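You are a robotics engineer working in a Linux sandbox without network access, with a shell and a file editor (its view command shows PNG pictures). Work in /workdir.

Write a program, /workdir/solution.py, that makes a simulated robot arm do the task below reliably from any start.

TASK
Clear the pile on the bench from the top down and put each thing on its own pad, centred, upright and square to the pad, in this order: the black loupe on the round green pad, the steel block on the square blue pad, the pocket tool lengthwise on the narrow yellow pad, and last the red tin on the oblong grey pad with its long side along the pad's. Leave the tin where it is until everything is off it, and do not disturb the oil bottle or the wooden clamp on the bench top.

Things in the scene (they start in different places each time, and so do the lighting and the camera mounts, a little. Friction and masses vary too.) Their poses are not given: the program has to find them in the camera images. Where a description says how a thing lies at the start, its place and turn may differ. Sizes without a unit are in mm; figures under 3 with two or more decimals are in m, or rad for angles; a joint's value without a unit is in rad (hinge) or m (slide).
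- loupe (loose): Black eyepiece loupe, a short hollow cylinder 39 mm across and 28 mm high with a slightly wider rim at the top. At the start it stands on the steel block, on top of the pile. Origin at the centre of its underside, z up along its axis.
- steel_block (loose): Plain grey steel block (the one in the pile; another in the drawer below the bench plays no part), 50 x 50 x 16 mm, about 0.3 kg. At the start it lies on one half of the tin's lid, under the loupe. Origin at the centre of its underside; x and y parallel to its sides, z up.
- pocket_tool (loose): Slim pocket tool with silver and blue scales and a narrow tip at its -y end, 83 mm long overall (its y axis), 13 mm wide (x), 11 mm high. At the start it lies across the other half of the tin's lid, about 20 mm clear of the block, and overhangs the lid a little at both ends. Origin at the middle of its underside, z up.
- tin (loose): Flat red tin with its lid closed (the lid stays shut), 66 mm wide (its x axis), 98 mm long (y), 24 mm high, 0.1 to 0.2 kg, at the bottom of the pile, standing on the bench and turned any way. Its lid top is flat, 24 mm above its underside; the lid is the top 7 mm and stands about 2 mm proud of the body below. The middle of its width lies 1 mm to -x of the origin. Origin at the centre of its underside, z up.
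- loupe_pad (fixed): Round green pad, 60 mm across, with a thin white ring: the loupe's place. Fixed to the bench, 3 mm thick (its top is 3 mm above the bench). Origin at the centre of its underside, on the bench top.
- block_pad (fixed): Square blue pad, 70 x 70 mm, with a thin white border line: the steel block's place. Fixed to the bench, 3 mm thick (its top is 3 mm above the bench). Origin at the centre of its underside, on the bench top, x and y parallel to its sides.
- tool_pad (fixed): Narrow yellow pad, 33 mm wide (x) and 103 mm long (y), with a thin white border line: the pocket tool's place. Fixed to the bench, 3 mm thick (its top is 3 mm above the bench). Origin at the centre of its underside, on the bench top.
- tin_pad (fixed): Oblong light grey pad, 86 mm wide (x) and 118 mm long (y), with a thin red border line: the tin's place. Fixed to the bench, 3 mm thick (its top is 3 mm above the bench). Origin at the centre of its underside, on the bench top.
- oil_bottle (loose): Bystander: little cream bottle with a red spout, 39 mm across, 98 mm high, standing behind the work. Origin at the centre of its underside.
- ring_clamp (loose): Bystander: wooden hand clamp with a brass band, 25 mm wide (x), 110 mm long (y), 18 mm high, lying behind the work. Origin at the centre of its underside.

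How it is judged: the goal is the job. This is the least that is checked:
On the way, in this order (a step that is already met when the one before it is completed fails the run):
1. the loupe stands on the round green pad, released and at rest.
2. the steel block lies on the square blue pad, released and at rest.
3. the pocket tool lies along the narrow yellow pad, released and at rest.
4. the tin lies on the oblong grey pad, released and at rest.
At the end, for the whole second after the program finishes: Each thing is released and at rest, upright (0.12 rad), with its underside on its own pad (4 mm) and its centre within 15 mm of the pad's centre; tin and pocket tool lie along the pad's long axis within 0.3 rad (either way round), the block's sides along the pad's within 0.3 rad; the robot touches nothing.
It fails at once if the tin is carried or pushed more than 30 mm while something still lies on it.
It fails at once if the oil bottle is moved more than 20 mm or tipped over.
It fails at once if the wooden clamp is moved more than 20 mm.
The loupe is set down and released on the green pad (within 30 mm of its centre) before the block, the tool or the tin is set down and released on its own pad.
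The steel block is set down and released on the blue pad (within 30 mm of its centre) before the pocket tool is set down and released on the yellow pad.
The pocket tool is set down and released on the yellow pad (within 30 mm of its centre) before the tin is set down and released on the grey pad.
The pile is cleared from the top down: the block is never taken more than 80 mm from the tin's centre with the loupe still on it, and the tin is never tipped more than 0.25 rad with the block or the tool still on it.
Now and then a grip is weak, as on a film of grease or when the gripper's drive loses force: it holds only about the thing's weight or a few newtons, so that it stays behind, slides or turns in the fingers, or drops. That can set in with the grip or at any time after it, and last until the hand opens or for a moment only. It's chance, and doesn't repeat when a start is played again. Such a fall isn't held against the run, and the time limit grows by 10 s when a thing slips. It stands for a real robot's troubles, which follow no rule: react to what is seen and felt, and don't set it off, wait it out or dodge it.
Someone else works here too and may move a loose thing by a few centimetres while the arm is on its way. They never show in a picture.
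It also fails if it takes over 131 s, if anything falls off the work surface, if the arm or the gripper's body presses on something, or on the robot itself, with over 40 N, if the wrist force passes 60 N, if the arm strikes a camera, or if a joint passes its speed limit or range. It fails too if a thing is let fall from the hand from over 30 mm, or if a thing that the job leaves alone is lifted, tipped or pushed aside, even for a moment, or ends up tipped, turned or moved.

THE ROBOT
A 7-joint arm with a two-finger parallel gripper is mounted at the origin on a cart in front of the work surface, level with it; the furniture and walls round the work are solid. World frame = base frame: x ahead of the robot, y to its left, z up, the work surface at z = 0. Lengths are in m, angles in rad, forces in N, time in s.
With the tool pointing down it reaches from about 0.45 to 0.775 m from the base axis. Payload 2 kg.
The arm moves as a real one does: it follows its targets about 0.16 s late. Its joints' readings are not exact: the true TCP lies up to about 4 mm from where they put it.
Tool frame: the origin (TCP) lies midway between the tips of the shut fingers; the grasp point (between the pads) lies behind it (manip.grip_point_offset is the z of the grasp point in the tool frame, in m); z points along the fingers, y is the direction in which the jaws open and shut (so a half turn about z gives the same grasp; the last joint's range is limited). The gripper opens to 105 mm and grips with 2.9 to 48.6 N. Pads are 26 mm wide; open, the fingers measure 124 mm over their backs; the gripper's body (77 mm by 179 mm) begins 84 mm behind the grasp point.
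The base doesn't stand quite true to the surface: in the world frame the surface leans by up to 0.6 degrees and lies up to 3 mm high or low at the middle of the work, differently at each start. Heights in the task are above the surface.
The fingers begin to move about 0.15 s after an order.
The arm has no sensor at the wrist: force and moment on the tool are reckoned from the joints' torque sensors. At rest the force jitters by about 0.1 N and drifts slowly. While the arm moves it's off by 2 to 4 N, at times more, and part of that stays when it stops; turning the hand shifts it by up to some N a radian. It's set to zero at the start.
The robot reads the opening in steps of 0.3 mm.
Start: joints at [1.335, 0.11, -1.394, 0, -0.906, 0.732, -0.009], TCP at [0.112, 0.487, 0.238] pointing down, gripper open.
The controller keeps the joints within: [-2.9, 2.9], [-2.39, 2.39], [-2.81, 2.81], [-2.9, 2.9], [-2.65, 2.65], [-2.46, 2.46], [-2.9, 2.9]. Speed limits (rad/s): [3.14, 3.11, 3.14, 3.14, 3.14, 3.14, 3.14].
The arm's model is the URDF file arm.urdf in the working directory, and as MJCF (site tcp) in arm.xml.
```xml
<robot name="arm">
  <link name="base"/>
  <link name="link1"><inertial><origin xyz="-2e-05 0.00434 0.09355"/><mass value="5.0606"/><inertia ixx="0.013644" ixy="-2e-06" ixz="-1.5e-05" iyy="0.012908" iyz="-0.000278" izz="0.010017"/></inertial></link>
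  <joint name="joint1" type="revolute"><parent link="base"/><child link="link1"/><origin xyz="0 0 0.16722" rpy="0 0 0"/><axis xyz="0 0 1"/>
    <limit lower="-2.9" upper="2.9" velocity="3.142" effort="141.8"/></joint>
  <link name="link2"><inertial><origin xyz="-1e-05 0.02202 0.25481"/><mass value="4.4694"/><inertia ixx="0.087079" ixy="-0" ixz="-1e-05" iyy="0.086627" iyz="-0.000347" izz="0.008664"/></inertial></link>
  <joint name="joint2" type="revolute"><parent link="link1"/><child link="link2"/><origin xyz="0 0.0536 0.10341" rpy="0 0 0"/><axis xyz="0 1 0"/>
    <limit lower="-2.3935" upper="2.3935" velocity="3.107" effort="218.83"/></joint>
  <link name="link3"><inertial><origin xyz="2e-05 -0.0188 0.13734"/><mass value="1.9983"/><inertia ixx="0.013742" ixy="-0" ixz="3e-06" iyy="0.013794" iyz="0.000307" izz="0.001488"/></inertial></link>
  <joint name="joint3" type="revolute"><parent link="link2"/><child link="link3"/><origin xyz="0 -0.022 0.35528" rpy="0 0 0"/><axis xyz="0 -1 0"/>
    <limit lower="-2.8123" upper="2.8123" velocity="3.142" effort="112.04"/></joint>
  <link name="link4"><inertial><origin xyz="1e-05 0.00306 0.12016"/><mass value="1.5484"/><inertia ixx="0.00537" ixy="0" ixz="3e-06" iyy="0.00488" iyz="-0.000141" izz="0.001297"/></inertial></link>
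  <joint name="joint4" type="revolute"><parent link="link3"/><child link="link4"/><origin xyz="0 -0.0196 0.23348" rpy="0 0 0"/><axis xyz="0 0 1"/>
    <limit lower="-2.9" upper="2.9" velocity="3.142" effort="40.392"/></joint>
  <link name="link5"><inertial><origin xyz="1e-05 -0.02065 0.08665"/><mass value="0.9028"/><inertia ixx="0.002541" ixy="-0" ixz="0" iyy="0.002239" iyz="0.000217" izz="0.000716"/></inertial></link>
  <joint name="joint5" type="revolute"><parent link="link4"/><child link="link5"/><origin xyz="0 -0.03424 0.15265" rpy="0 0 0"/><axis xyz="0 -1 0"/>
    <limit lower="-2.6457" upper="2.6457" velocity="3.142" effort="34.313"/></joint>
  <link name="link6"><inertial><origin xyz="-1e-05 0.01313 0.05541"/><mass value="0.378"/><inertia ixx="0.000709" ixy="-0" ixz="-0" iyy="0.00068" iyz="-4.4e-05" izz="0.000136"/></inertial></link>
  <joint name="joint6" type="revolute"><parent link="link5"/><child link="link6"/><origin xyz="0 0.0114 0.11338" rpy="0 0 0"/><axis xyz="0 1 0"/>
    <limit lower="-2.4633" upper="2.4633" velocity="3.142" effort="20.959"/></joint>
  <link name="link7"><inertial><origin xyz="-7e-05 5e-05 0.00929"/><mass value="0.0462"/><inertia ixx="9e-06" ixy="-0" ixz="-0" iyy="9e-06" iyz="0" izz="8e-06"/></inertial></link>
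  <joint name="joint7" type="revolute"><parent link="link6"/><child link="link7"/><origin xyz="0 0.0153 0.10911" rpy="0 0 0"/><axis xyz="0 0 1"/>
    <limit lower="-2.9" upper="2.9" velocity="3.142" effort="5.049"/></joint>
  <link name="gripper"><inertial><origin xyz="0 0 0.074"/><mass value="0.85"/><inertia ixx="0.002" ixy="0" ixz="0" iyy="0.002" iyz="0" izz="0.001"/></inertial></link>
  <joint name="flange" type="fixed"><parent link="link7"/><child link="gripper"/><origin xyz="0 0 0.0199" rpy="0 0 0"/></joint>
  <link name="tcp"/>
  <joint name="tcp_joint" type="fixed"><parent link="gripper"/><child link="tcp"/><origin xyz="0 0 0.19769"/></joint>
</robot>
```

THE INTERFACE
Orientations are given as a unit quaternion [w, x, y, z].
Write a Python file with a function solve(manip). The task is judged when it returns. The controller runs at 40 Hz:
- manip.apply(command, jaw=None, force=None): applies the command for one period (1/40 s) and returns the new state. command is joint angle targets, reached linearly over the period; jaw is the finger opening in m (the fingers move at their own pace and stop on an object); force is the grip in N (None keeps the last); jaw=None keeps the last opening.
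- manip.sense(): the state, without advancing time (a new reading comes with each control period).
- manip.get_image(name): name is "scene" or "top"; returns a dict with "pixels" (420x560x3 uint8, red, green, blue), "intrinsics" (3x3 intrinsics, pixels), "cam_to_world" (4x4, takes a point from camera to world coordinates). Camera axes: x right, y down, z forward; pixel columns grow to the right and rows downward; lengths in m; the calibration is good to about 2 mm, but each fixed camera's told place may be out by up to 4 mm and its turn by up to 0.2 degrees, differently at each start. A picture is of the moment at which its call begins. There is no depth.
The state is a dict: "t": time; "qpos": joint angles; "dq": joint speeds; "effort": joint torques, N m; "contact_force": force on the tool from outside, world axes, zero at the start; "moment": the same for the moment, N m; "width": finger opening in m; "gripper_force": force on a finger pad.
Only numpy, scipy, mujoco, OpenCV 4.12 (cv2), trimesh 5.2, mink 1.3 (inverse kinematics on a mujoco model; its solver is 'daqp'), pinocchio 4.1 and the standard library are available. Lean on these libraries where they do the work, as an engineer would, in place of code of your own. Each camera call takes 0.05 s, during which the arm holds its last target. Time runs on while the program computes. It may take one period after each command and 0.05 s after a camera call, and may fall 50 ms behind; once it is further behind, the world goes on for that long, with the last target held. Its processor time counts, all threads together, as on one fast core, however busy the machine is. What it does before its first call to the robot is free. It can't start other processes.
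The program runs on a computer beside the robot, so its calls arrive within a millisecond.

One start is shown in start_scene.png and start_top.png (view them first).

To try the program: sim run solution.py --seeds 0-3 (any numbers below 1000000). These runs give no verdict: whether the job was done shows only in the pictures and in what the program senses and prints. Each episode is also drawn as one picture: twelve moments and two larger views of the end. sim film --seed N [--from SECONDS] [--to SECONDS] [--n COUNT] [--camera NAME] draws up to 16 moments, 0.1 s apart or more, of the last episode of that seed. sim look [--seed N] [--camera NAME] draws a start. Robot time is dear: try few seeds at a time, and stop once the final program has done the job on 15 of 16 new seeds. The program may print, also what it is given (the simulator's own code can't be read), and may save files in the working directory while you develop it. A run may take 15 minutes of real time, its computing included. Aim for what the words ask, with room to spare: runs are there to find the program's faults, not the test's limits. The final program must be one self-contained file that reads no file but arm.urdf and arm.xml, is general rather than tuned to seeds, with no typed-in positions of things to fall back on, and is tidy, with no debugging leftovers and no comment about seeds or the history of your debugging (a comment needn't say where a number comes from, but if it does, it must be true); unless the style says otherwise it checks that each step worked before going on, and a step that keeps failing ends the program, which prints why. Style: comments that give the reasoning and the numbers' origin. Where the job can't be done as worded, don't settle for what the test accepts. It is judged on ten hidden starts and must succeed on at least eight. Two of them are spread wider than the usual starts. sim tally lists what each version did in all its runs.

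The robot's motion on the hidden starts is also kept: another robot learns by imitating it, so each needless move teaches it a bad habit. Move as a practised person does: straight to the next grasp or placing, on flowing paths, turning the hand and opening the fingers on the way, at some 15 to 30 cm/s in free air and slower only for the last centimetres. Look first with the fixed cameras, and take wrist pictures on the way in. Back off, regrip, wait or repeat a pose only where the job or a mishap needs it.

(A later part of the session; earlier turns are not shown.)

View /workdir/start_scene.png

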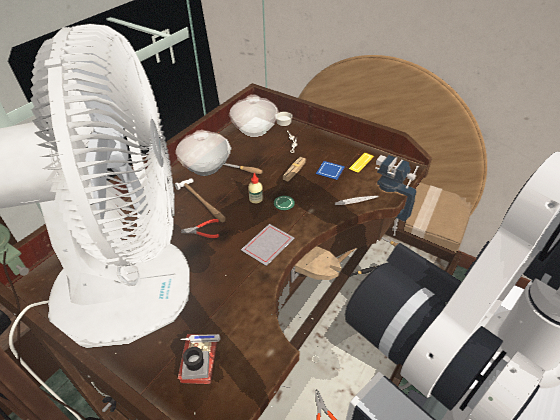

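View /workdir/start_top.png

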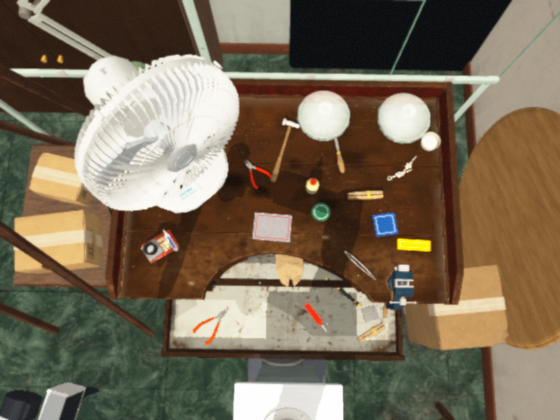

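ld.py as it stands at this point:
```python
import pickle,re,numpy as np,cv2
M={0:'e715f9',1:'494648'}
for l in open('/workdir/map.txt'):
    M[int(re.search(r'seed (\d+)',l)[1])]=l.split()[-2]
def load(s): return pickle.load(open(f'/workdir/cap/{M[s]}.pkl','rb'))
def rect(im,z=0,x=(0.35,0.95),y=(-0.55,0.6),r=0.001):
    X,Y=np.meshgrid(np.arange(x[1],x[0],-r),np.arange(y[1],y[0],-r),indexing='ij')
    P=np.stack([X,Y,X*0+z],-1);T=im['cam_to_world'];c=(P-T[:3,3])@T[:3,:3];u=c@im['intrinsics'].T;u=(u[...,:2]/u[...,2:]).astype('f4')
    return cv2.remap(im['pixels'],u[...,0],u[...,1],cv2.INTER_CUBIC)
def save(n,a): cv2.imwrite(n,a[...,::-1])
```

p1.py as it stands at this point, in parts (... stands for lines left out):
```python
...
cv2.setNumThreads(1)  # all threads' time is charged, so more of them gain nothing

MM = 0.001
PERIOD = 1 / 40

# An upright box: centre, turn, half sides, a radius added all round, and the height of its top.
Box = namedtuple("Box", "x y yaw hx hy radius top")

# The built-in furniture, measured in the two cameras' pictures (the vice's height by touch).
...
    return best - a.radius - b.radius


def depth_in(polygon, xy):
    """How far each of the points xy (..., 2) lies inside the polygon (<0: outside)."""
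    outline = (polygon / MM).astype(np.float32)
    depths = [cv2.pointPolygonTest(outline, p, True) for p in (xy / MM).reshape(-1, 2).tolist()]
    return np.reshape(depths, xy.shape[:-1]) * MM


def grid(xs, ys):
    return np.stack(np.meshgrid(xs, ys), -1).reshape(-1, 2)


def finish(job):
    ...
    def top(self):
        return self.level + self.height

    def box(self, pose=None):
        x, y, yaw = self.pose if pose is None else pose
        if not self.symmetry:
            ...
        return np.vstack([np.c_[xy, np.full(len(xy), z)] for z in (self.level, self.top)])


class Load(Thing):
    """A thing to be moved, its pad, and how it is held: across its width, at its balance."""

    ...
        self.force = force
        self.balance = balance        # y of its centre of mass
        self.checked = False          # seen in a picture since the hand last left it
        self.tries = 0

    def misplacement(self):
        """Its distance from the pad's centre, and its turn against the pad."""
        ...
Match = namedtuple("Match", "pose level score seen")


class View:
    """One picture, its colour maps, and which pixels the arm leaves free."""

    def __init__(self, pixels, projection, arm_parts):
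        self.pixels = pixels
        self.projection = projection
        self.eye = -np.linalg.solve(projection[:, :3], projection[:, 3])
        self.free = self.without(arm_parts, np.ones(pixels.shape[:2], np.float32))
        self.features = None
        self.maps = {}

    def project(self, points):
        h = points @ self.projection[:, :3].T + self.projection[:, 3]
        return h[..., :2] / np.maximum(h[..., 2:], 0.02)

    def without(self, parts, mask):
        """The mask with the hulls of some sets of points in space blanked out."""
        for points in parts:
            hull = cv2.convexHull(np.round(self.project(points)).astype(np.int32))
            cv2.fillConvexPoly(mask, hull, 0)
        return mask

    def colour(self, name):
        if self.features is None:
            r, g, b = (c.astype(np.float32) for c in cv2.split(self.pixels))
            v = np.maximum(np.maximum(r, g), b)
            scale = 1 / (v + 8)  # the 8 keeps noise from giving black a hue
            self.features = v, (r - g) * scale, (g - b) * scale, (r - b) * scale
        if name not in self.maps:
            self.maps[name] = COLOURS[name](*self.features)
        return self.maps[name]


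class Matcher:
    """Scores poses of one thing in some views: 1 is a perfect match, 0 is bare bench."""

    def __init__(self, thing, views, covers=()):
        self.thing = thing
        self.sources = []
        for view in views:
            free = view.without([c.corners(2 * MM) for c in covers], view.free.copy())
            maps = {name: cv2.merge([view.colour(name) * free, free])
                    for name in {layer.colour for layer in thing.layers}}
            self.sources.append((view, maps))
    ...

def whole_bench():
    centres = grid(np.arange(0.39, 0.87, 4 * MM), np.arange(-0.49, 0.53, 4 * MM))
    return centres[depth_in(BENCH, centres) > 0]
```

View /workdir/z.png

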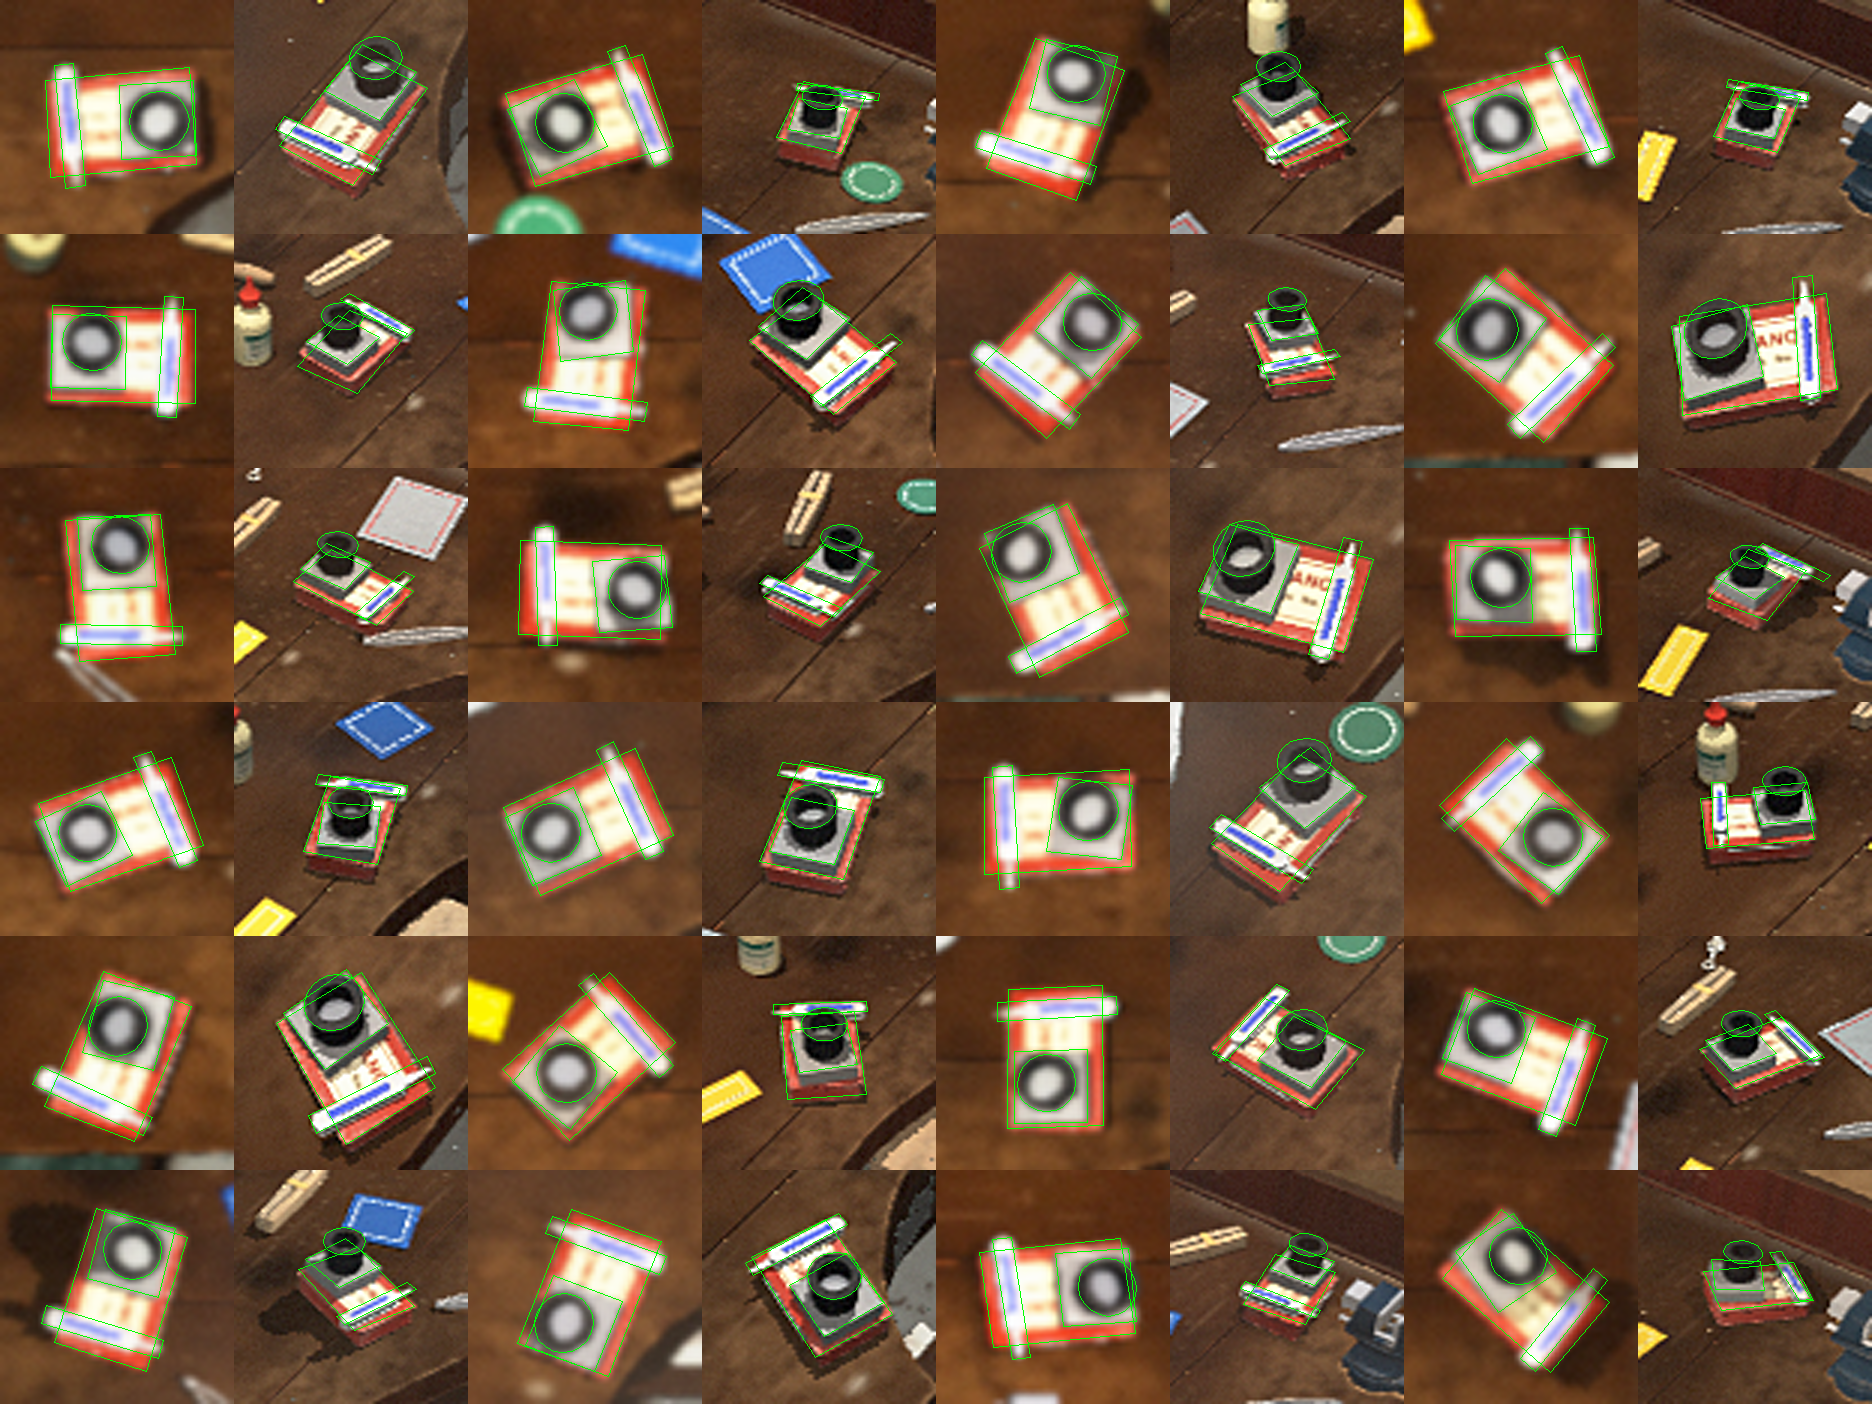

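```bash
cd /workdir; python - <<'E'
s=open('p1.py').read()
def rep(a,b):
    global s
    assert s.count(a)==1,(a,s.count(a)); s=s.replace(a,b)
rep('''# An upright box: centre, turn, half sides, a radius added all round, and the height of its top.
Box = namedtuple("Box", "x y yaw hx hy radius top")''','''# An upright box: centre, turn, half sides, a radius added all round, heights of top and foot.
Box = namedtuple("Box", "x y yaw hx hy radius top foot", defaults=[0.0])''')
rep('''def depth_in(polygon, xy):
    """How far each of the points xy (..., 2) lies inside the polygon (<0: outside)."""
    outline = (polygon / MM).astype(np.float32)
    depths = [cv2.pointPolygonTest(outline, p, True) for p in (xy / MM).reshape(-1, 2).tolist()]
    return np.reshape(depths, xy.shape[:-1]) * MM


def grid(xs, ys):
    return np.stack(np.meshgrid(xs, ys), -1).reshape(-1, 2)
''','''def grid(*axes):
    return np.stack(np.meshgrid(*axes), -1).reshape(-1, len(axes))


def corners(box, margin=0.0):
    """Points in space whose hull is the box, widened by a margin."""
    if box.radius:
        xy = circle((box.radius + margin) / MM)[0]
    else:
        xy = grid([-1, 1], [-1, 1]) * (box.hx + margin, box.hy + margin)
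    xy = (box.x, box.y) + turned(xy, box.yaw)
    return np.vstack([np.c_[xy, np.full(len(xy), z)] for z in (box.foot, box.top)])


def depth_map(polygon):
    """A function giving how far points (..., 2) lie inside the polygon (<0: outside)."""
    cell, cells, origin = 2 * MM, 1000, -1.0
    inside = np.zeros((cells, cells), np.uint8)
    cv2.fillPoly(inside, [np.round((polygon[:, ::-1] - origin) / cell).astype(np.int32)], 1)
    depth = cell * (cv2.distanceTransform(inside, cv2.DIST_L2, 5)
                    - cv2.distanceTransform(1 - inside, cv2.DIST_L2, 5))

    def lookup(xy):
        index = np.clip(np.round((xy - origin) / cell).astype(int), 0, cells - 1)
        return depth[index[..., 0], index[..., 1]]
    return lookup


depth_on_bench = depth_map(BENCH)
depth_in_fan = depth_map(FAN_HEAD)
''')
a=s.index('    def box(self, pose=None)');b=s.index('class Load(Thing)')
s=s[:a]+'''    def box(self):
        if not self.symmetry:
            return Box(*self.pose, 0, 0, self.width / 2, self.top, self.level)
        return Box(*self.pose, self.width / 2, self.length / 2, 0, self.top, self.level)

    def covers_point(self, xy):
        return gap(self.box(), Box(*xy[:2], 0, 0, 0, 0, 0)) < 0


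'''+s[b:]
a=s.index('class View:');b=s.index('    def colour(self')
s=s[:a]+'''class View:
    """What a camera sees at one moment: the pixels the arm leaves free, then the picture."""

    def __init__(self, name, projection, arm_parts):
        self.name = name
        self.projection = projection
        self.eye = -np.linalg.solve(projection[:, :3], projection[:, 3])
        self.free = self.without(arm_parts, np.ones(IMAGE_SHAPE, np.uint8))
        self.pixels = self.features = None
        self.maps = {}

    def project(self, points):
        h = points @ self.projection[:, :3].T + self.projection[:, 3]
        return h[..., :2] / np.maximum(h[..., 2:], 0.02)

    def without(self, parts, mask):
        """The mask with the hulls of some sets of points in space blanked out."""
        for points in parts:
            hull = cv2.convexHull(np.round(self.project(points)).astype(np.int32))
            cv2.fillConvexPoly(mask, hull, 0)
        return mask

    def free_for(self, box, others):
        """The pixels not taken by the arm or by other boxes above this one or in front of it."""
        def distance(b):
            return np.hypot(b.x - self.eye[0], b.y - self.eye[1])
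        front = [b for b in others if b.top > box.foot + MM and gap(b, box) < 0.15
                 and (b.foot > box.top - MM or distance(b) < distance(box))]
        return self.without([corners(b, 2 * MM) for b in front], self.free.copy())

    def share(self, box, others=()):
        """The share of a box's top that is in view."""
        xy = grid(*[np.linspace(-1, 1, 5)] * 2) * (box.hx + box.radius, box.hy + box.radius)
        points = np.c_[(box.x, box.y) + turned(xy, box.yaw), np.full(len(xy), box.top)]
        pixels = self.project(points)[None].astype(np.float32)
        return cv2.remap(self.free_for(box, others), pixels, None, cv2.INTER_NEAREST).mean()

'''+s[b:]
rep('''PERIOD = 1 / 40
''','''PERIOD = 1 / 40
CAMERAS = ("top", "scene")
IMAGE_SHAPE = (420, 560)
''')
rep('''views, covers=()):''','views, others=()):')
rep('''            free = view.without([c.corners(2 * MM) for c in covers], view.free.copy())
''','''            free = view.free_for(thing.box(), others) if others else view.free
            free = free.astype(np.float32)
''')
rep("centres[depth_in(BENCH, centres) > 0]","centres[depth_on_bench(centres) > 0]")
rep('''        self.tries = 0
''','''        self.lost = False
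        self.tries = 0
''')
open('p1.py','w').write(s)
E
cat > p2.py <<'E'


def plane_row(xy):
    """The bench's height at xy is this row times (height at the work's middle, two slopes)."""
    return np.array([1.0, xy[0] - 0.6, xy[1]])


def calibrate(images, sightings):
    """The likeliest camera poses and bench plane, given things seen by both cameras.

    sightings: (rough point in space, its pixel in each camera). Returns each camera's
    projection of points given above the bench, and the plane.
    """
    # Spreads are about half of the stated limits: 4 mm and 0.2 deg; 3 mm and 0.6 deg.
    spread = np.r_[np.tile([2 * MM] * 3 + [0.0016] * 3, 2), 1.7 * MM, 0.0045, 0.0045]
    points = np.array([point for point, _ in sightings])
    pixels = np.array([seen for _, seen in sightings]).transpose(1, 0, 2)

    def model(x):
        errors = x[:15] * spread
        height, slope_x, slope_y = plane = errors[12:]
        lean = np.eye(4)
        lean[2] = slope_x, slope_y, 1, plane_row((0, 0)) @ plane
        projections = []
        for image, error in zip(images, errors[:12].reshape(2, 6)):
            pose = np.array(image["cam_to_world"], float)
            pose[:3, 3] += error[:3]
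            pose[:3, :3] = Rotation.from_rotvec(error[3:]).as_matrix() @ pose[:3, :3]
            projections.append(image["intrinsics"] @ (np.linalg.inv(pose) @ lean)[:3])
        return projections, plane

    def residuals(x):
        moved = np.c_[points[:, :2] + x[15:].reshape(-1, 2) * MM, points[:, 2], np.ones(len(points))]
        h = moved @ np.transpose(model(x)[0], (0, 2, 1))
        return np.r_[x[:15], (h[..., :2] / h[..., 2:] - pixels).ravel() / 0.35]  # pixels' spread

    return model(least_squares(residuals, np.zeros(15 + 2 * len(points)), method="lm").x)


# ------------------------------------------------------------------------------------ moving

FAST, LIFT, SINK = 0.27, 0.13, 0.10  # m/s in free air
# Meeting the bench at 20 mm/s gave some 25 N. So the hand goes no faster than that where it
# expects a touch, and no faster than 35 mm/s where it might meet something by mishap.
CAREFUL, FEEL = 0.035, 0.018
TURN_RATE = 1.5                      # rad/s
CLEAR = 18 * MM                      # kept above whatever the hand or its load passes over
FINGER_WIDTH, FINGER_THICKNESS = 26 * MM, 9.5 * MM
MAX_OPENING = 105 * MM
BODY_FOOT = 95.5 * MM                # above the fingertips: 84 mm behind the grasp point
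# Boxes round the arm's links, in their frames, sized to hide them in the pictures.
LINK_BOXES = [
    ("gripper", (-0.045, 0.045), (-0.094, 0.094), (0.015, 0.106)),
    ("link6", (-0.028, 0.028), (-0.013, 0.043), (0.0, 0.15)),
    ("link6", (-0.04, 0.04), (-0.115, 0.045), (-0.04, 0.04)),
    ("link5", (-0.045, 0.045), (-0.05, 0.0), (0.0, 0.115)),
    ("link5", (-0.055, 0.055), (-0.05, 0.115), (-0.07, 0.055)),
    ("link3", (-0.055, 0.055), (-0.075, 0.035), (0.0, 0.39)),
    ("link3", (-0.08, 0.08), (-0.09, 0.17), (-0.08, 0.08)),
    ("link2", (-0.08, 0.08), (-0.05, 0.12), (-0.08, 0.36)),
]


class Arm:
    """Follows waypoints. A lead point runs along them at their speeds, and the command is its
    average over the last 0.35 s, which rounds the corners and eases every start and stop."""

    SMOOTHING = np.hanning(16)[1:-1] / np.hanning(16).sum()

    def __init__(self, manip):
        self.manip = manip
        self.model = mujoco.MjModel.from_xml_path("arm.xml")
        self.data = mujoco.MjData(self.model)
        self.state = manip.sense()
        self.joints = np.array(self.state["qpos"])
        self.ik = mink.Configuration(self.model)
        self.tcp_task = mink.FrameTask("tcp", "site", position_cost=1.0, orientation_cost=0.5)
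        # The spare freedom stays near the start's posture, with the forearm unrolled.
        self.posture_task = mink.PostureTask(self.model, np.array([0, 1, 1, 5, 1, 1, 0]) * 1e-3)
        self.posture_task.set_target(self.joints)
        self.plane = np.zeros(3)
        self.plane_spread = np.diag([2.5 * MM, 0.006, 0.005]) ** 2  # includes the TCP's error
        self.jaw = self.grip_force = None
        self.forces = deque([self.state["contact_force"]] * 10, maxlen=10)
        self.halt()

    def pose(self):
        """The measured hand pose."""
        q = self.data.qpos[:] = self.state["qpos"]
        mujoco.mj_kinematics(self.model, self.data)
        x, y, z = self.data.site("tcp").xpos
        axes = self.data.site("tcp").xmat.reshape(3, 3)
        unwound = q[0] + np.pi / 2 - q[6]  # tells which whole turn the yaw is on
        yaw = unwound + wrap(np.arctan2(axes[1, 1], axes[0, 1]) - unwound, 2 * np.pi)
        return np.array([x, y, z - plane_row((x, y)) @ self.plane, yaw])

    def solve_joints(self, pose, start, rounds):
        c, s = np.cos(pose[3]), np.sin(pose[3])
        rotation = mink.SO3.from_matrix(np.array([[s, c, 0], [-c, s, 0], [0, 0, -1.0]]))
        position = pose[:3] + (0, 0, plane_row(pose) @ self.plane)
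        self.tcp_task.set_target(mink.SE3.from_rotation_and_translation(rotation, position))
        self.ik.update(start)
        for _ in range(rounds):
            tasks = [self.tcp_task, self.posture_task]
            self.ik.integrate_inplace(mink.solve_ik(self.ik, tasks, 1.0, "daqp", 1e-9), 1.0)
        return self.ik.q

    def parts(self, joints=None):
        """Corner points of boxes round the arm, as it stands or with the given joints."""
        self.data.qpos[:] = self.state["qpos"] if joints is None else joints
        mujoco.mj_kinematics(self.model, self.data)
        inner = self.state["width"] / 2 - 4 * MM
        fingers = [("gripper", (-0.017, 0.017), side * np.array([inner, inner + 0.018]), (0.1, 0.2))
                   for side in (-1, 1)]
        return [self.data.body(link).xpos + grid(*box) @ self.data.body(link).xmat.reshape(3, 3).T
                for link, *box in LINK_BOXES + fingers]

    def halt(self):
        """Stop at once, where the hand is."""
        self.lead = self.pose()
        self.trail = deque([self.lead] * len(self.SMOOTHING), maxlen=len(self.SMOOTHING))
        self.waypoints = deque()

    def follow(self, waypoints):
        """Take a new list of (pose, speed); an empty one brings the hand gently to rest."""
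        self.waypoints = deque(waypoints)

    def shift(self, offset):
        self.waypoints = deque((pose + offset, speed) for pose, speed in self.waypoints)

    def moving(self):
        return bool(self.waypoints) or not np.array_equal(self.trail[0], self.lead)

    def advance(self):
        left = PERIOD
        while self.waypoints and left > 0:
            goal, speed = self.waypoints[0]
            step = goal - self.lead
            duration = max(np.linalg.norm(step[:3]) / speed, abs(step[3]) / TURN_RATE)
            if duration <= left:
                self.lead = self.waypoints.popleft()[0]
            else:
                self.lead = self.lead + step * left / duration
            left -= duration
        self.trail.append(self.lead)

    def tick(self):
        self.advance()
        self.joints = self.solve_joints(self.SMOOTHING @ np.array(self.trail), self.joints, 2)
        self.state = self.manip.apply(self.joints, self.jaw, self.grip_force)
        self.forces.append(self.state["contact_force"])

    def picture(self, name):
        """Take a picture in stride: the two periods for which the call holds the target are
        made up for, one before it and one after. Also returns the arm's parts at that moment."""
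        self.advance()
        self.tick()
        parts = self.parts()
        image = self.manip.get_image(name)
        self.advance()
        return image, parts

    def push(self):
        """The force's rise over the last 0.2 s; the reading itself drifts by several newtons."""
        forces = np.array(self.forces)
        return forces[-1] - forces[:5].mean(0)

    def learn_height(self, row, error):
        """Correct the bench plane (Kalman): a touch came `error` higher than row @ plane says."""
        gain = self.plane_spread @ row / (row @ self.plane_spread @ row + (1.0 * MM) ** 2)
        self.plane = self.plane + gain * error
        self.plane_spread = self.plane_spread - np.outer(gain, row @ self.plane_spread)
        self.halt()


def hand_boxes(x, y, yaw, opening, held=None):
    """The hand's parts as boxes, their feet measured from the fingertips; x, y, yaw broadcast."""
    boxes = [Box(x, y, yaw, opening / 2 + FINGER_THICKNESS, FINGER_WIDTH / 2, 0, 0, 0),
             Box(x, y, yaw, 90 * MM, 45 * MM, 0, 0, BODY_FOOT)]
    if held:
        size = held.box()
        boxes.append(Box(x, y, yaw, size.hx, size.hy + held.balance, size.radius, 0,
                         -held.tip_height))
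    return boxes


def stacked(boxes):
    """Many boxes as one of arrays, which run along the last axis."""
    return Box(*np.array(boxes, float).T)


def clearance(parts, z, obstacles):
    """The least gap between the hand's parts, tips at height z, and obstacles that reach them."""
    least = np.inf
    for part in parts:
        gaps = np.where(obstacles.top > z + part.foot - MM, gap(part, obstacles), np.inf)
        least = np.minimum(least, gaps.min(-1))
    return least


def arch(heights):
    """The lowest profile over evenly spaced heights that has no dip in it."""
    hull = [0]
    while hull[-1] < len(heights) - 1:
        rest = heights[hull[-1] + 1:] - heights[hull[-1]]
        hull.append(hull[-1] + 1 + np.argmax(rest / np.arange(1, len(rest) + 1)))
    return np.interp(np.arange(len(heights)), hull, heights[hull])


def route(start, goal, opening, obstacles, held=None):
    """Waypoints up from start and across to above goal, no lower than either.

    The best of a fan of curves is taken: short, low, within reach and away from the fan. A load
    also stays over the bench, so that one that slips lands there and not in the drawer.
    """
    chord = goal[:2] - start[:2]
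    length = np.hypot(*chord)
    t = np.linspace(0, 1, int(np.clip(length / 0.012, 3, 60)))
    bends = np.array([-0.2, -0.13, -0.08, -0.04, 0, 0.04, 0.08, 0.13, 0.2]) / max(length, 0.25)
    sideways = grid(bends, bends) @ np.array([3 * t * (1 - t) ** 2, 3 * t ** 2 * (1 - t)])
    xy = start[:2] + t[:, None] * chord + sideways[..., None] * turned(chord, np.pi / 2)
    yaw = start[3] + t * (goal[3] - start[3])

    reach = np.linalg.norm(xy, axis=-1)
    trespass = np.maximum(0.47 - reach, 0) + np.maximum(reach - 0.75, 0)
    trespass += 4 * np.maximum(0.08 + depth_in_fan(xy), 0)
    if held:
        trespass += np.maximum(0.05 - depth_on_bench(xy), 0)
    lengths = np.linalg.norm(np.diff(xy, axis=1), axis=-1).sum(1)
    cost = lengths * (1 + 25 * trespass.mean(1))
    best = np.argsort(cost)[:24]
    xy, cost = xy[best], cost[best]

    need = np.tile(np.full(len(t), min(start[2], goal[2])), (len(xy), 1))
    need[:, 0], need[:, -1] = start[2], goal[2]
    for part in hand_boxes(xy[..., :1], xy[..., 1:], yaw[:, None], opening, held):
        gaps = gap(part, obstacles)
        # Keep 18 mm beside things too, but less near an end that itself lies close to one:
        # coming in low from the free side is safer than sinking along the thing's flank.
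        margin = CLEAR
        for end, away in ((0, t), (-1, 1 - t)):
            near = gaps[0, end] - MM + 0.3 * length * away[:, None]
            margin = np.minimum(margin, np.where(gaps[0, end] > 2 * MM, near, CLEAR))
        need = np.maximum(need, np.where(gaps < margin, obstacles.top + CLEAR - part.foot, 0).max(-1))
    k = np.argmin(cost + 1.5 * need.max(1) + need.mean(1))
    poses = np.c_[xy[k], arch(need[k]), yaw]
    return [(poses[0], LIFT)] + [(pose, FAST) for pose in poses[1:]]


def descent(above, goal, stages):
    """Waypoints straight down from a height; stages: (height to reach, speed), from the top."""
    return [(np.r_[goal[:2], z, goal[3]], speed) for z, speed in stages if z < above]


def wrist_angle(xy, yaw):
    """The last joint's angle for a hand pose."""
    return np.arctan2(xy[1], xy[0]) + np.pi / 2 - yaw


def hand_yaws(xy, yaw, symmetry):
    """The hand's turns that grip alike, with the last joint 0.2 rad inside its range."""
    step = min(symmetry, np.pi) or np.pi / 12
    yaws = yaw + step * np.arange(-48, 49)
    return yaws[np.abs(wrist_angle(xy, yaws)) < 2.7]


def crowding(room):
    """The cost of little room, in radians of turning. 12 mm is ample for 4 mm of TCP error."""
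    return (np.maximum(12 * MM - room, 0) / (5 * MM)) ** 2


# ------------------------------------------------------------------------------------ the job

Plan = namedtuple("Plan", "pick opening place")
MATCHED = 0.42       # things in place score 0.5 to 0.9
RELEASE = 5 * MM     # each finger's travel to let go
MAX_TRIES = 5


class Job:
    def __init__(self, manip):
        self.loads = make_loads()
        self.bystanders = make_bystanders()
        self.bench_points = whole_bench()
        self.arm = Arm(manip)
        self.projections = {}
        self.watcher = None
        self.in_doubt = False

    # -------------------------------------------------------------- what is where

    def boxes(self, but=None):
        things = [t for t in self.loads if not t.lost] + self.bystanders
        return FURNITURE + [t.box() for t in things if t is not but]

    def level_at(self, load, xy):
        """The height of what would carry a load at xy: only later loads, a pad or the bench."""
        later = [t for t in self.loads[self.loads.index(load) + 1:] if not t.lost]
        pads = [t.pad for t in self.loads]
        return max([t.top for t in later + pads if t.covers_point(xy)], default=0.0)

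    def blank_view(self, name, parts):
        return View(name, self.projections[name], parts)

    def take_view(self, name):
        image, parts = self.arm.picture(name)
        view = self.blank_view(name, parts)
        view.pixels = image["pixels"]
        return view

    def first_look(self):
        """Find everything from above, reconcile the two cameras, then fit in both at once."""
        loupe, block, tool, tin = self.loads
        images = [self.arm.manip.get_image(name) for name in CAMERAS]
        views = []
        for name, image in zip(CAMERAS, images):
            told = image["intrinsics"] @ np.linalg.inv(image["cam_to_world"])[:3]
            views.append(View(name, told, self.arm.parts()))
            views[-1].pixels = image["pixels"]
        top, scene = views
        block.level = tool.level = tin.height
        loupe.level = block.top

        def find(thing, centres, others=()):
            match = finish(Matcher(thing, [top], others).search(centres, thing.level))
            thing.pose = match.pose
            return match.score

        pads = [load.pad for load in self.loads]
        for thing in pads + self.bystanders + [tin]:
            if find(thing, self.bench_points) < 0.3:
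                raise Stop(f"the {thing.name} is not to be seen")
        for thing in (loupe, tool):
            find(thing, around(tin.pose, 0.05))
        block.pose = loupe.pose
        find(block, around(loupe.pose, 0.02), [loupe.box()])

        sightings = []
        for thing in pads + [self.bystanders[1], tool]:
            matcher = Matcher(thing, [scene], self.boxes(thing))
            centres = around(thing.pose, 0.02)  # the cameras disagree by up to 16 mm
            score = matcher.scores(centres, thing.pose[2:], thing.level)[0]
            match = matcher.refine(np.r_[centres[score.argmax()], thing.pose[2]], thing.level)
            if match.score > 0.6 and match.seen > 0.8:
                points = [np.r_[pose[:2], thing.top] for pose in (thing.pose, match.pose)]
                sightings.append((points[0], [v.project(p) for v, p in zip(views, points)]))
        if not sightings:
            raise Stop("the two cameras agree on nothing")
        projections, self.arm.plane = calibrate(images, sightings)
        self.arm.halt()
        for view, projection in zip(views, projections):
            view.projection = self.projections[view.name] = projection
        for thing in pads + self.bystanders + self.loads:
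            match = Matcher(thing, views, self.boxes(thing)).refine(thing.pose, thing.level)
            if match.score < 0.3:
                raise Stop(f"the {thing.name} is not to be seen")
            thing.pose = match.pose

    def track(self, view):
        """Update every load that the view shows, following any that has been moved (sliced)."""
        for load in self.loads:
            others = self.boxes(load)
            if load.lost or view.share(load.box(), others) < 0.6:
                continue
            matcher = Matcher(load, [view], others)
            yield
            match = matcher.refine(load.pose, load.level)
            yield
            if match.score < MATCHED or np.hypot(*(match.pose - load.pose)[:2]) > 5 * MM:
                self.in_doubt = True
                match = yield from matcher.search(around(load.pose, 0.07), load.level)
            if match.score < MATCHED or match.seen < 0.5:
                load.lost = True
                continue
            change = match.pose - load.pose
            change[2] = wrap(change[2], load.symmetry) if load.symmetry else 0
            # Small differences are noise and are averaged; larger ones are real.
            noise = load.checked and np.hypot(*change[:2]) < 4 * MM and abs(change[2]) < 0.1
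            load.pose = load.pose + change * (0.3 if noise else 1)
            load.checked = True
        for load in self.loads:  # one that has left its support was measured at a wrong height
            load.lost |= abs(self.level_at(load, load.pose) - load.level) > 5 * MM
        self.in_doubt = False

    def watch(self, target):
        """Keep an eye on the target and on what was just set down, a picture every 0.3 s."""
        while True:
            wanted = [t for t in self.loads if t is target or not t.checked]
            parts, worth = self.arm.parts(), {}
            for name in CAMERAS:
                view = self.blank_view(name, parts)
                shares = [view.share(t.box(), self.boxes(t)) for t in wanted]
                worth[name] = sum(share for share in shares if share > 0.8)
                yield
            name = max(worth, key=worth.get)
            due = self.arm.state["t"] + (0.3 if worth[name] else 0.05)
            if worth[name]:
                yield from self.track(self.take_view(name))
            while self.arm.state["t"] < due:
                yield "idle"

    def tick(self):
        """One control period, with about half of it given to the watcher."""
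        until = time.process_time() + PERIOD / 2
        while self.watcher and time.process_time() < until and next(self.watcher) != "idle":
            pass
        self.arm.tick()

    def stop_watching(self):
        self.watcher, self.in_doubt = None, False

    def viewpoint(self, boxes, cameras):
        """The nearest hand pose that shows each box to so many cameras, or failing that most."""
        here = self.arm.lead
        azimuth, reach = np.arctan2(here[1], here[0]), np.hypot(*here[:2])
        best = -1, None
        for swing in (0, -0.15, 0.15, -0.3, 0.3, -0.45, 0.45, -0.6, 0.6, -0.8, 0.8):
            xy = turned(np.array([min(reach, 0.56) if swing else reach, 0]), azimuth + swing)
            if swing and abs(azimuth + swing) > 0.9:
                continue
            pose = np.r_[xy, 0.12, here[3] + swing]
            joints = self.arm.joints + np.eye(7)[0] * swing
            parts = self.arm.parts(self.arm.solve_joints(pose, joints, 4))
            views = [self.blank_view(name, parts) for name in CAMERAS]
            shown = np.mean([sorted(view.share(box, FURNITURE if cameras == 1 else ())
                                    for view in views)[-cameras:] for box in boxes])
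            if shown > 0.97:
                return pose
            if shown > best[0] + 0.03:
                best = shown, pose
        return best[1]

    def go_to(self, pose):
        """Travel with an empty hand and come to rest."""
        arm = self.arm
        arm.follow(route(arm.lead, pose, max(arm.jaw, arm.state["width"]), stacked(self.boxes())))
        while arm.moving():
            self.tick()

    def recover(self):
        """Stand clear and find the lost loads again, in both cameras and at any height."""
        for radius in (0.05, 0.16):
            lost = [load for load in self.loads if load.lost]
            self.go_to(self.viewpoint([Box(*t.pose, 0, 0, radius, t.height) for t in lost], 2))
            views = [self.take_view(name) for name in CAMERAS]
            finish(self.track(views[0]))
            for load in reversed(self.loads):  # supports first
                if load.lost:
                    self.find_again(load, views, radius)
            if not any(load.lost for load in self.loads):
                return
        raise Stop("cannot find the " + " and the ".join(t.name for t in self.loads if t.lost)
                   + " lying upright on the bench")

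    def find_again(self, load, views, radius):
        points = self.bench_points
        points = points[np.hypot(*(points - load.pose[:2]).T) < 2.5 * radius]
        matches = []
        for level in {0.0} | {t.top for t in self.loads[self.loads.index(load) + 1:] if not t.lost}:
            load.level = level
            matcher = Matcher(load, views, self.boxes(load))
            match = finish(matcher.search(points, level))
            support = self.level_at(load, match.pose)
            if abs(support - level) < 5 * MM:
                matches.append(matcher.refine(match.pose, support))
        match = max(matches, key=lambda m: m.score, default=None)
        if match and match.score > MATCHED and match.seen > 0.7:
            load.pose, load.level, load.lost, load.checked = match.pose, match.level, False, True

    # -------------------------------------------------------------- handling one load

    def plan(self, load):
        """The grip and the placing that leave the fingers room and turn the wrist least."""
        obstacles, pad = stacked(self.boxes(load)), load.pad
        balance = np.array([0, load.balance])
        xy, z = load.pose[:2] + turned(balance, load.pose[2]), load.level + load.tip_height
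        pick_yaws = hand_yaws(xy, load.pose[2], load.symmetry)
        spare = np.array([16, 12, 9, 6]) * MM  # beside each finger
        openings = np.minimum(load.width + 2 * spare, MAX_OPENING)
        room = clearance(hand_boxes(*xy, pick_yaws[:, None, None], openings[:, None]), z, obstacles)
        pick_costs = crowding(room) + crowding(spare) + np.arange(len(spare)) * 0.01

        # Beside the vice the load may have to sit a few millimetres off the pad's centre.
        nudges = np.vstack([[0, 0], circle(3, 6)[0]])
        spots = pad.pose[:2] + nudges
        place_yaws = hand_yaws(pad.pose, pad.pose[2], load.symmetry)
        parts = hand_boxes(spots[:, :1], spots[:, 1:], place_yaws[:, None, None],
                           load.width + 2 * RELEASE, load)
        room = clearance(parts, pad.top + load.tip_height, obstacles)
        place_costs = crowding(room + 2 * MM) + np.hypot(*nudges.T) / (6 * MM)

        now = wrist_angle(self.arm.lead, self.arm.lead[3])
        first, second = wrist_angle(xy, pick_yaws)[:, None], wrist_angle(pad.pose, place_yaws)
        cost = (abs(first - now) + 1.1 * abs(second - first) + 0.1 * abs(second)
                + pick_costs.min(1)[:, None] + place_costs.min(1))
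        i, j = np.unravel_index(cost.argmin(), cost.shape)
        spot = spots[place_costs[j].argmin()] + turned(balance, load.pose[2] + place_yaws[j] - pick_yaws[i])
        return Plan(np.r_[xy, z, pick_yaws[i]], openings[pick_costs[i].argmin()],
                    np.r_[spot, pad.top + load.tip_height, place_yaws[j]])

    def slow_from(self, pose, opening, load, height):
        """Where a descent must turn careful: at the given height, or above a close neighbour."""
        obstacles = stacked(self.boxes(load))
        for part in hand_boxes(pose[0], pose[1], pose[3], opening, load):
            close = obstacles.top[gap(part, obstacles) < 8 * MM]
            height = max(height, close.max(initial=0) - part.foot + 6 * MM)
        return height

    def next_load(self):
        return next((load for load in self.loads if not load.placed()), None)

    def reach(self, load):
        """Bring the open fingers round the load, watching it on the way. None if that fails."""
        arm = self.arm
        # A load too thin to grip blind is gripped after the fingertips have felt its support.
        by_touch = load.tip_height < 5 * MM
        self.watcher = self.watch(load)
        aimed, plan, down = None, None, []
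        while True:
            if any(t.lost for t in self.loads) or self.next_load() is not load:
                self.stop_watching()
                return None
            change = None if aimed is None else load.pose - aimed
            if change is None or np.hypot(*change[:2]) > 6 * MM or abs(change[2]) > 0.15:
                plan, aimed = self.plan(load), load.pose
                obstacles = stacked(self.boxes())
                path = route(arm.lead, plan.pick, max(plan.opening, arm.state["width"]), obstacles)
                z = plan.pick[2]
                stages = [(self.slow_from(plan.pick, plan.opening, None, load.top + 6 * MM)
                           if False else load.top + 6 * MM, SINK)]
                stages += [(z + 5 * MM, CAREFUL), (z - 12 * MM, FEEL)] if by_touch else [(z, CAREFUL)]
                down = descent(path[-1][0][2], plan.pick, stages)
                arm.follow(path + down)
            elif change.any():
                offset = np.r_[change[:2], 0, change[2]]
                arm.shift(offset)
                plan, aimed = plan._replace(pick=plan.pick + offset), load.pose
            x, y, z, yaw = arm.pose()
            if clearance(hand_boxes(x, y, yaw, plan.opening)[:1], z - 4 * MM, obstacles) > 5 * MM:
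                arm.jaw = plan.opening
            landing = len(arm.waypoints) <= len(down)
            if landing:
                arm.jaw = plan.opening
            if landing and self.in_doubt:
                waiting, arm.waypoints = arm.waypoints, deque()
                self.tick()
                arm.waypoints = waiting
                continue
            if landing and z < load.top + 25 * MM:
                self.stop_watching()
            self.tick()
            if landing and z < load.top + 12 * MM and arm.push()[2] > 4:
                return self.fingers_landed(load, plan, by_touch)
            if not arm.moving():
                self.stop_watching()
                return plan

    def fingers_landed(self, load, plan, by_touch):
        """The fingertips have met something: the load's support, or else the load itself."""
        arm = self.arm
        self.stop_watching()
        arm.halt()
        error = arm.lead[2] - load.level
        if error > (8 * MM if by_touch else load.tip_height + MM):
            print(f"the fingers met something above the {load.name}")
            load.lost = True
            return None
        arm.learn_height(plane_row(arm.lead), error)
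        # Ease off, or the closing fingers would drag the support along. The joints stick, so
        # the order to rise has to lead by some millimetres until the force lets go.
        rest, free = arm.lead + (0, 0, 1.5 * MM, 0), arm.forces[0][2] + 2.5
        arm.trail.extend([rest + (0, 0, 5 * MM, 0)] * len(arm.trail))
        arm.lead = arm.trail[0]
        for _ in range(20):
            self.tick()
            if arm.state["contact_force"][2] < free:
                break
        arm.trail.extend([rest] * len(arm.trail))
        arm.lead = rest
        return plan

    def grip(self, load, plan):
        """Close the fingers; True if they hold something of the load's width."""
        arm = self.arm
        arm.jaw, arm.grip_force = 0.0, load.force
        widths = deque([np.inf] * 4, maxlen=4)
        for _ in range(60):
            self.tick()
            widths.append(arm.state["width"])
            if widths[-1] < plan.opening - 2 * MM and widths[0] - widths[-1] < 0.5 * MM:
                break
        excess = arm.state["width"] - load.width
        if abs(excess) < 5 * MM:
            return True
        print(f"the fingers shut to {arm.state['width'] / MM:.0f} mm, not on the {load.name}")
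        self.open_to(plan.opening)
        if excess > 0 and load.level > 5 * MM:  # they have caught the wider thing under it
            arm.learn_height(plane_row(arm.lead), load.tip_height)
        load.lost = True
        return False

    def open_to(self, opening):
        arm = self.arm
        arm.jaw = min(opening, MAX_OPENING)
        for _ in range(40):
            self.tick()
            if arm.state["width"] > arm.jaw - 5 * MM:
                return
        raise Stop("the fingers do not open")

    def carry(self, load, plan):
        """Take the load to its pad, lower it until it touches, and let go."""
        arm = self.arm
        picked, held_width = arm.pose(), arm.state["width"]
        start = arm.lead + (0, 0, CLEAR, 0)
        z = plan.place[2]
        path = route(start, plan.place + (0, 0, CLEAR + 6 * MM, 0), load.width,
                     stacked(self.boxes(load)), load)
        careful = self.slow_from(plan.place, load.width, load, z + 14 * MM)
        # The last stage goes deep enough for a load that has slid up between the fingers.
        down = descent(path[-1][0][2], plan.place,
                       [(careful, SINK), (z + 5 * MM, CAREFUL), (z - load.tip_height - 8 * MM, FEEL)])
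        arm.follow(path + down)
        load.checked = False
        while True:
            self.tick()
            here = arm.pose()
            if arm.state["width"] < held_width - 5 * MM:
                print(f"the {load.name} slipped out of the fingers")
                arm.follow([(arm.lead + (0, 0, CLEAR, 0), LIFT)])
                load.pose, load.lost = np.r_[here[:2], load.pose[2]], True
                return
            if len(arm.waypoints) <= len(down) and arm.push()[2] > 4:
                break
            if not arm.moving():
                raise Stop(f"the {load.name} does not meet its pad")
        arm.halt()
        error = (here[2] - load.pad.top) - (picked[2] - load.level)
        if abs(error) < 7 * MM:  # more than that is a load that has slid, not the bench's lean
            arm.learn_height(plane_row(here) - plane_row(picked), error)
        turn = here[3] - picked[3]
        load.pose = np.r_[here[:2] + turned(load.pose[:2] - picked[:2], turn), load.pose[2] + turn]
        load.level = load.pad.top
        self.open_to(held_width + 2 * RELEASE)

    def withdraw(self):
        """Lift the hand clear, checking on the way whatever has not been seen on its pad."""
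        unchecked = [load for load in self.loads if not load.checked]
        self.watcher = self.watch(None)
        self.go_to(self.viewpoint([load.box() for load in unchecked or self.loads], 1))
        for _ in range(40):
            if all(load.checked or load.lost for load in self.loads) and not self.in_doubt:
                break
            self.tick()
        self.stop_watching()
        for load in self.loads:
            load.lost |= not load.checked

    def run(self):
        self.first_look()
        self.arm.jaw = self.arm.state["width"]
        while True:
            if any(load.lost for load in self.loads):
                self.recover()
            load = self.next_load()
            if load is None:
                if all(load.checked for load in self.loads):
                    return
                self.withdraw()
                continue
            load.tries += 1
            if load.tries > MAX_TRIES:
                raise Stop(f"the {load.name} is not on its pad after {MAX_TRIES} tries")
            plan = self.reach(load)
            if plan and self.grip(load, plan):
                self.carry(load, plan)


def solve(manip):
    job = Job(manip)
    try:
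        job.run()
    except Stop as reason:
        print(f"stopped: {reason}")
        return
    for load in job.loads:
        distance, turn = load.misplacement()
        print(f"{load.name}: {distance / MM:.1f} mm from its pad's centre, turned {turn:.2f} rad")
E
cat p1.py p2.py > solution.py
cat > t2.py <<'E'
from ld import *
from solution import *
class Fake:
    def __init__(s,d): s.d=d
    def sense(s): return s.d['s']
    def get_image(s,n): return s.d[n][0]
R=[];S=[]
for s in range(24):
    d=load(s);j=Job(Fake(d));t0=time.process_time();j.first_look();dt=time.process_time()-t0
    r=[];sc=[]
    for t in [l.pad for l in j.loads]+j.loads+j.bystanders:
        ms=[]
        for c in CAMERAS:
            v=j.blank_view(c,j.arm.parts());v.pixels=d[c][1]['pixels'];ms.append(Matcher(t,[v],j.boxes(t)).refine(t.pose,t.level))
        u=t.pose[:2]-v.eye[:2];e=ms[1].pose-ms[0].pose
        r.append([*turned(e[:2],-np.arctan2(u[1],u[0]))*1e3,np.degrees(e[2])]);sc.append([m.score for m in ms])
    R.append(r);S.append(sc)
    t0=time.process_time();p=j.plan(j.loads[0]);t1=time.process_time();route(j.arm.lead,p.pick,.1,stacked(j.boxes()),j.loads[0])
    if s<4:print(s,'%.2f %.3f %.3f'%(dt,t1-t0,time.process_time()-t1),np.round(j.arm.plane*1e3,1))
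np.set_printoptions(precision=2,suppress=True)
R=np.array(R);S=np.array(S)
for i,t in enumerate([l.pad for l in j.loads]+j.loads+j.bystanders): print(t.name,R[:,i].mean(0),R[:,i].std(0),abs(R[:,i]).max(0),S[:,i].min(0),S[:,i].mean(0))
log,ims=pickle.load(open('e1.pkl','rb'));o=[]
for st,I in ims[:4]:
    j.arm.state=st;row=[]
    for c in I:
        v=View(c,I[c]['intrinsics']@np.linalg.inv(I[c]['cam_to_world'])[:3],j.arm.parts());a=I[c]['pixels'].copy()
        cv2.drawContours(a,cv2.findContours(1-v.free,cv2.RETR_LIST,1)[0],-1,(0,255,0));row.append(a)
    o.append(np.vstack(row))
save('z.png',np.hstack(o))
E
python t2.py
```

View /workdir/z.png

```text
0 0.27 0.001 0.002 [-0.3 -0.5  2.3]
1 0.26 0.001 0.003 [ 0.2 -2.7  4. ]
2 0.32 0.002 0.004 [-1.  -0.6  5.1]
3 0.25 0.001 0.002 [-0.3  0.6 -1.4]
green pad [0.03 0.04 0.  ] [0.42 0.32 0.  ] [0.91 1.04 0.  ] [0.77 0.  ] [0.82 0.84]
blue pad [-0.16  0.1   0.01] [0.55 0.33 0.72] [1.4  0.96 1.89] [0.67 0.77] [0.77 0.84]
yellow pad [ 0.01  0.09 -0.19] [0.54 0.37 0.52] [1.52 1.14 1.37] [0.54 0.76] [0.62 0.83]
grey pad [ 0.1  -0.02 -0.02] [0.36 0.28 0.23] [1.03 0.54 0.66] [0.62 0.73] [0.74 0.84]
loupe [1.83 1.35 0.  ] [1.12 1.05 0.  ] [4.08 3.02 0.  ] [0.44 0.49] [0.63 0.64]
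steel block [ 1.41 -0.2  -0.62] [0.97 0.86 1.75] [3.55 2.4  5.59] [0.23 0.53] [0.5  0.72]
pocket tool [-0.09  0.51 -0.01] [0.58 1.   1.06] [1.82 3.99 2.69] [0.58 0.56] [0.69 0.81]
tin [ 1.5  -0.53 -0.21] [1.62 1.51 1.88] [3.98 3.05 4.54] [0.65 0.38] [0.71 0.6 ]
oil bottle [-4.66 -2.48  0.  ] [3.62 1.56 0.  ] [17.6   4.63  0.  ] [0.6 0.6] [0.69 0.73]
wooden clamp [-0.4  -0.48 -0.26] [0.82 0.35 0.38] [2.31 1.31 1.  ] [0.91 0.79] [0.94 0.87]
```

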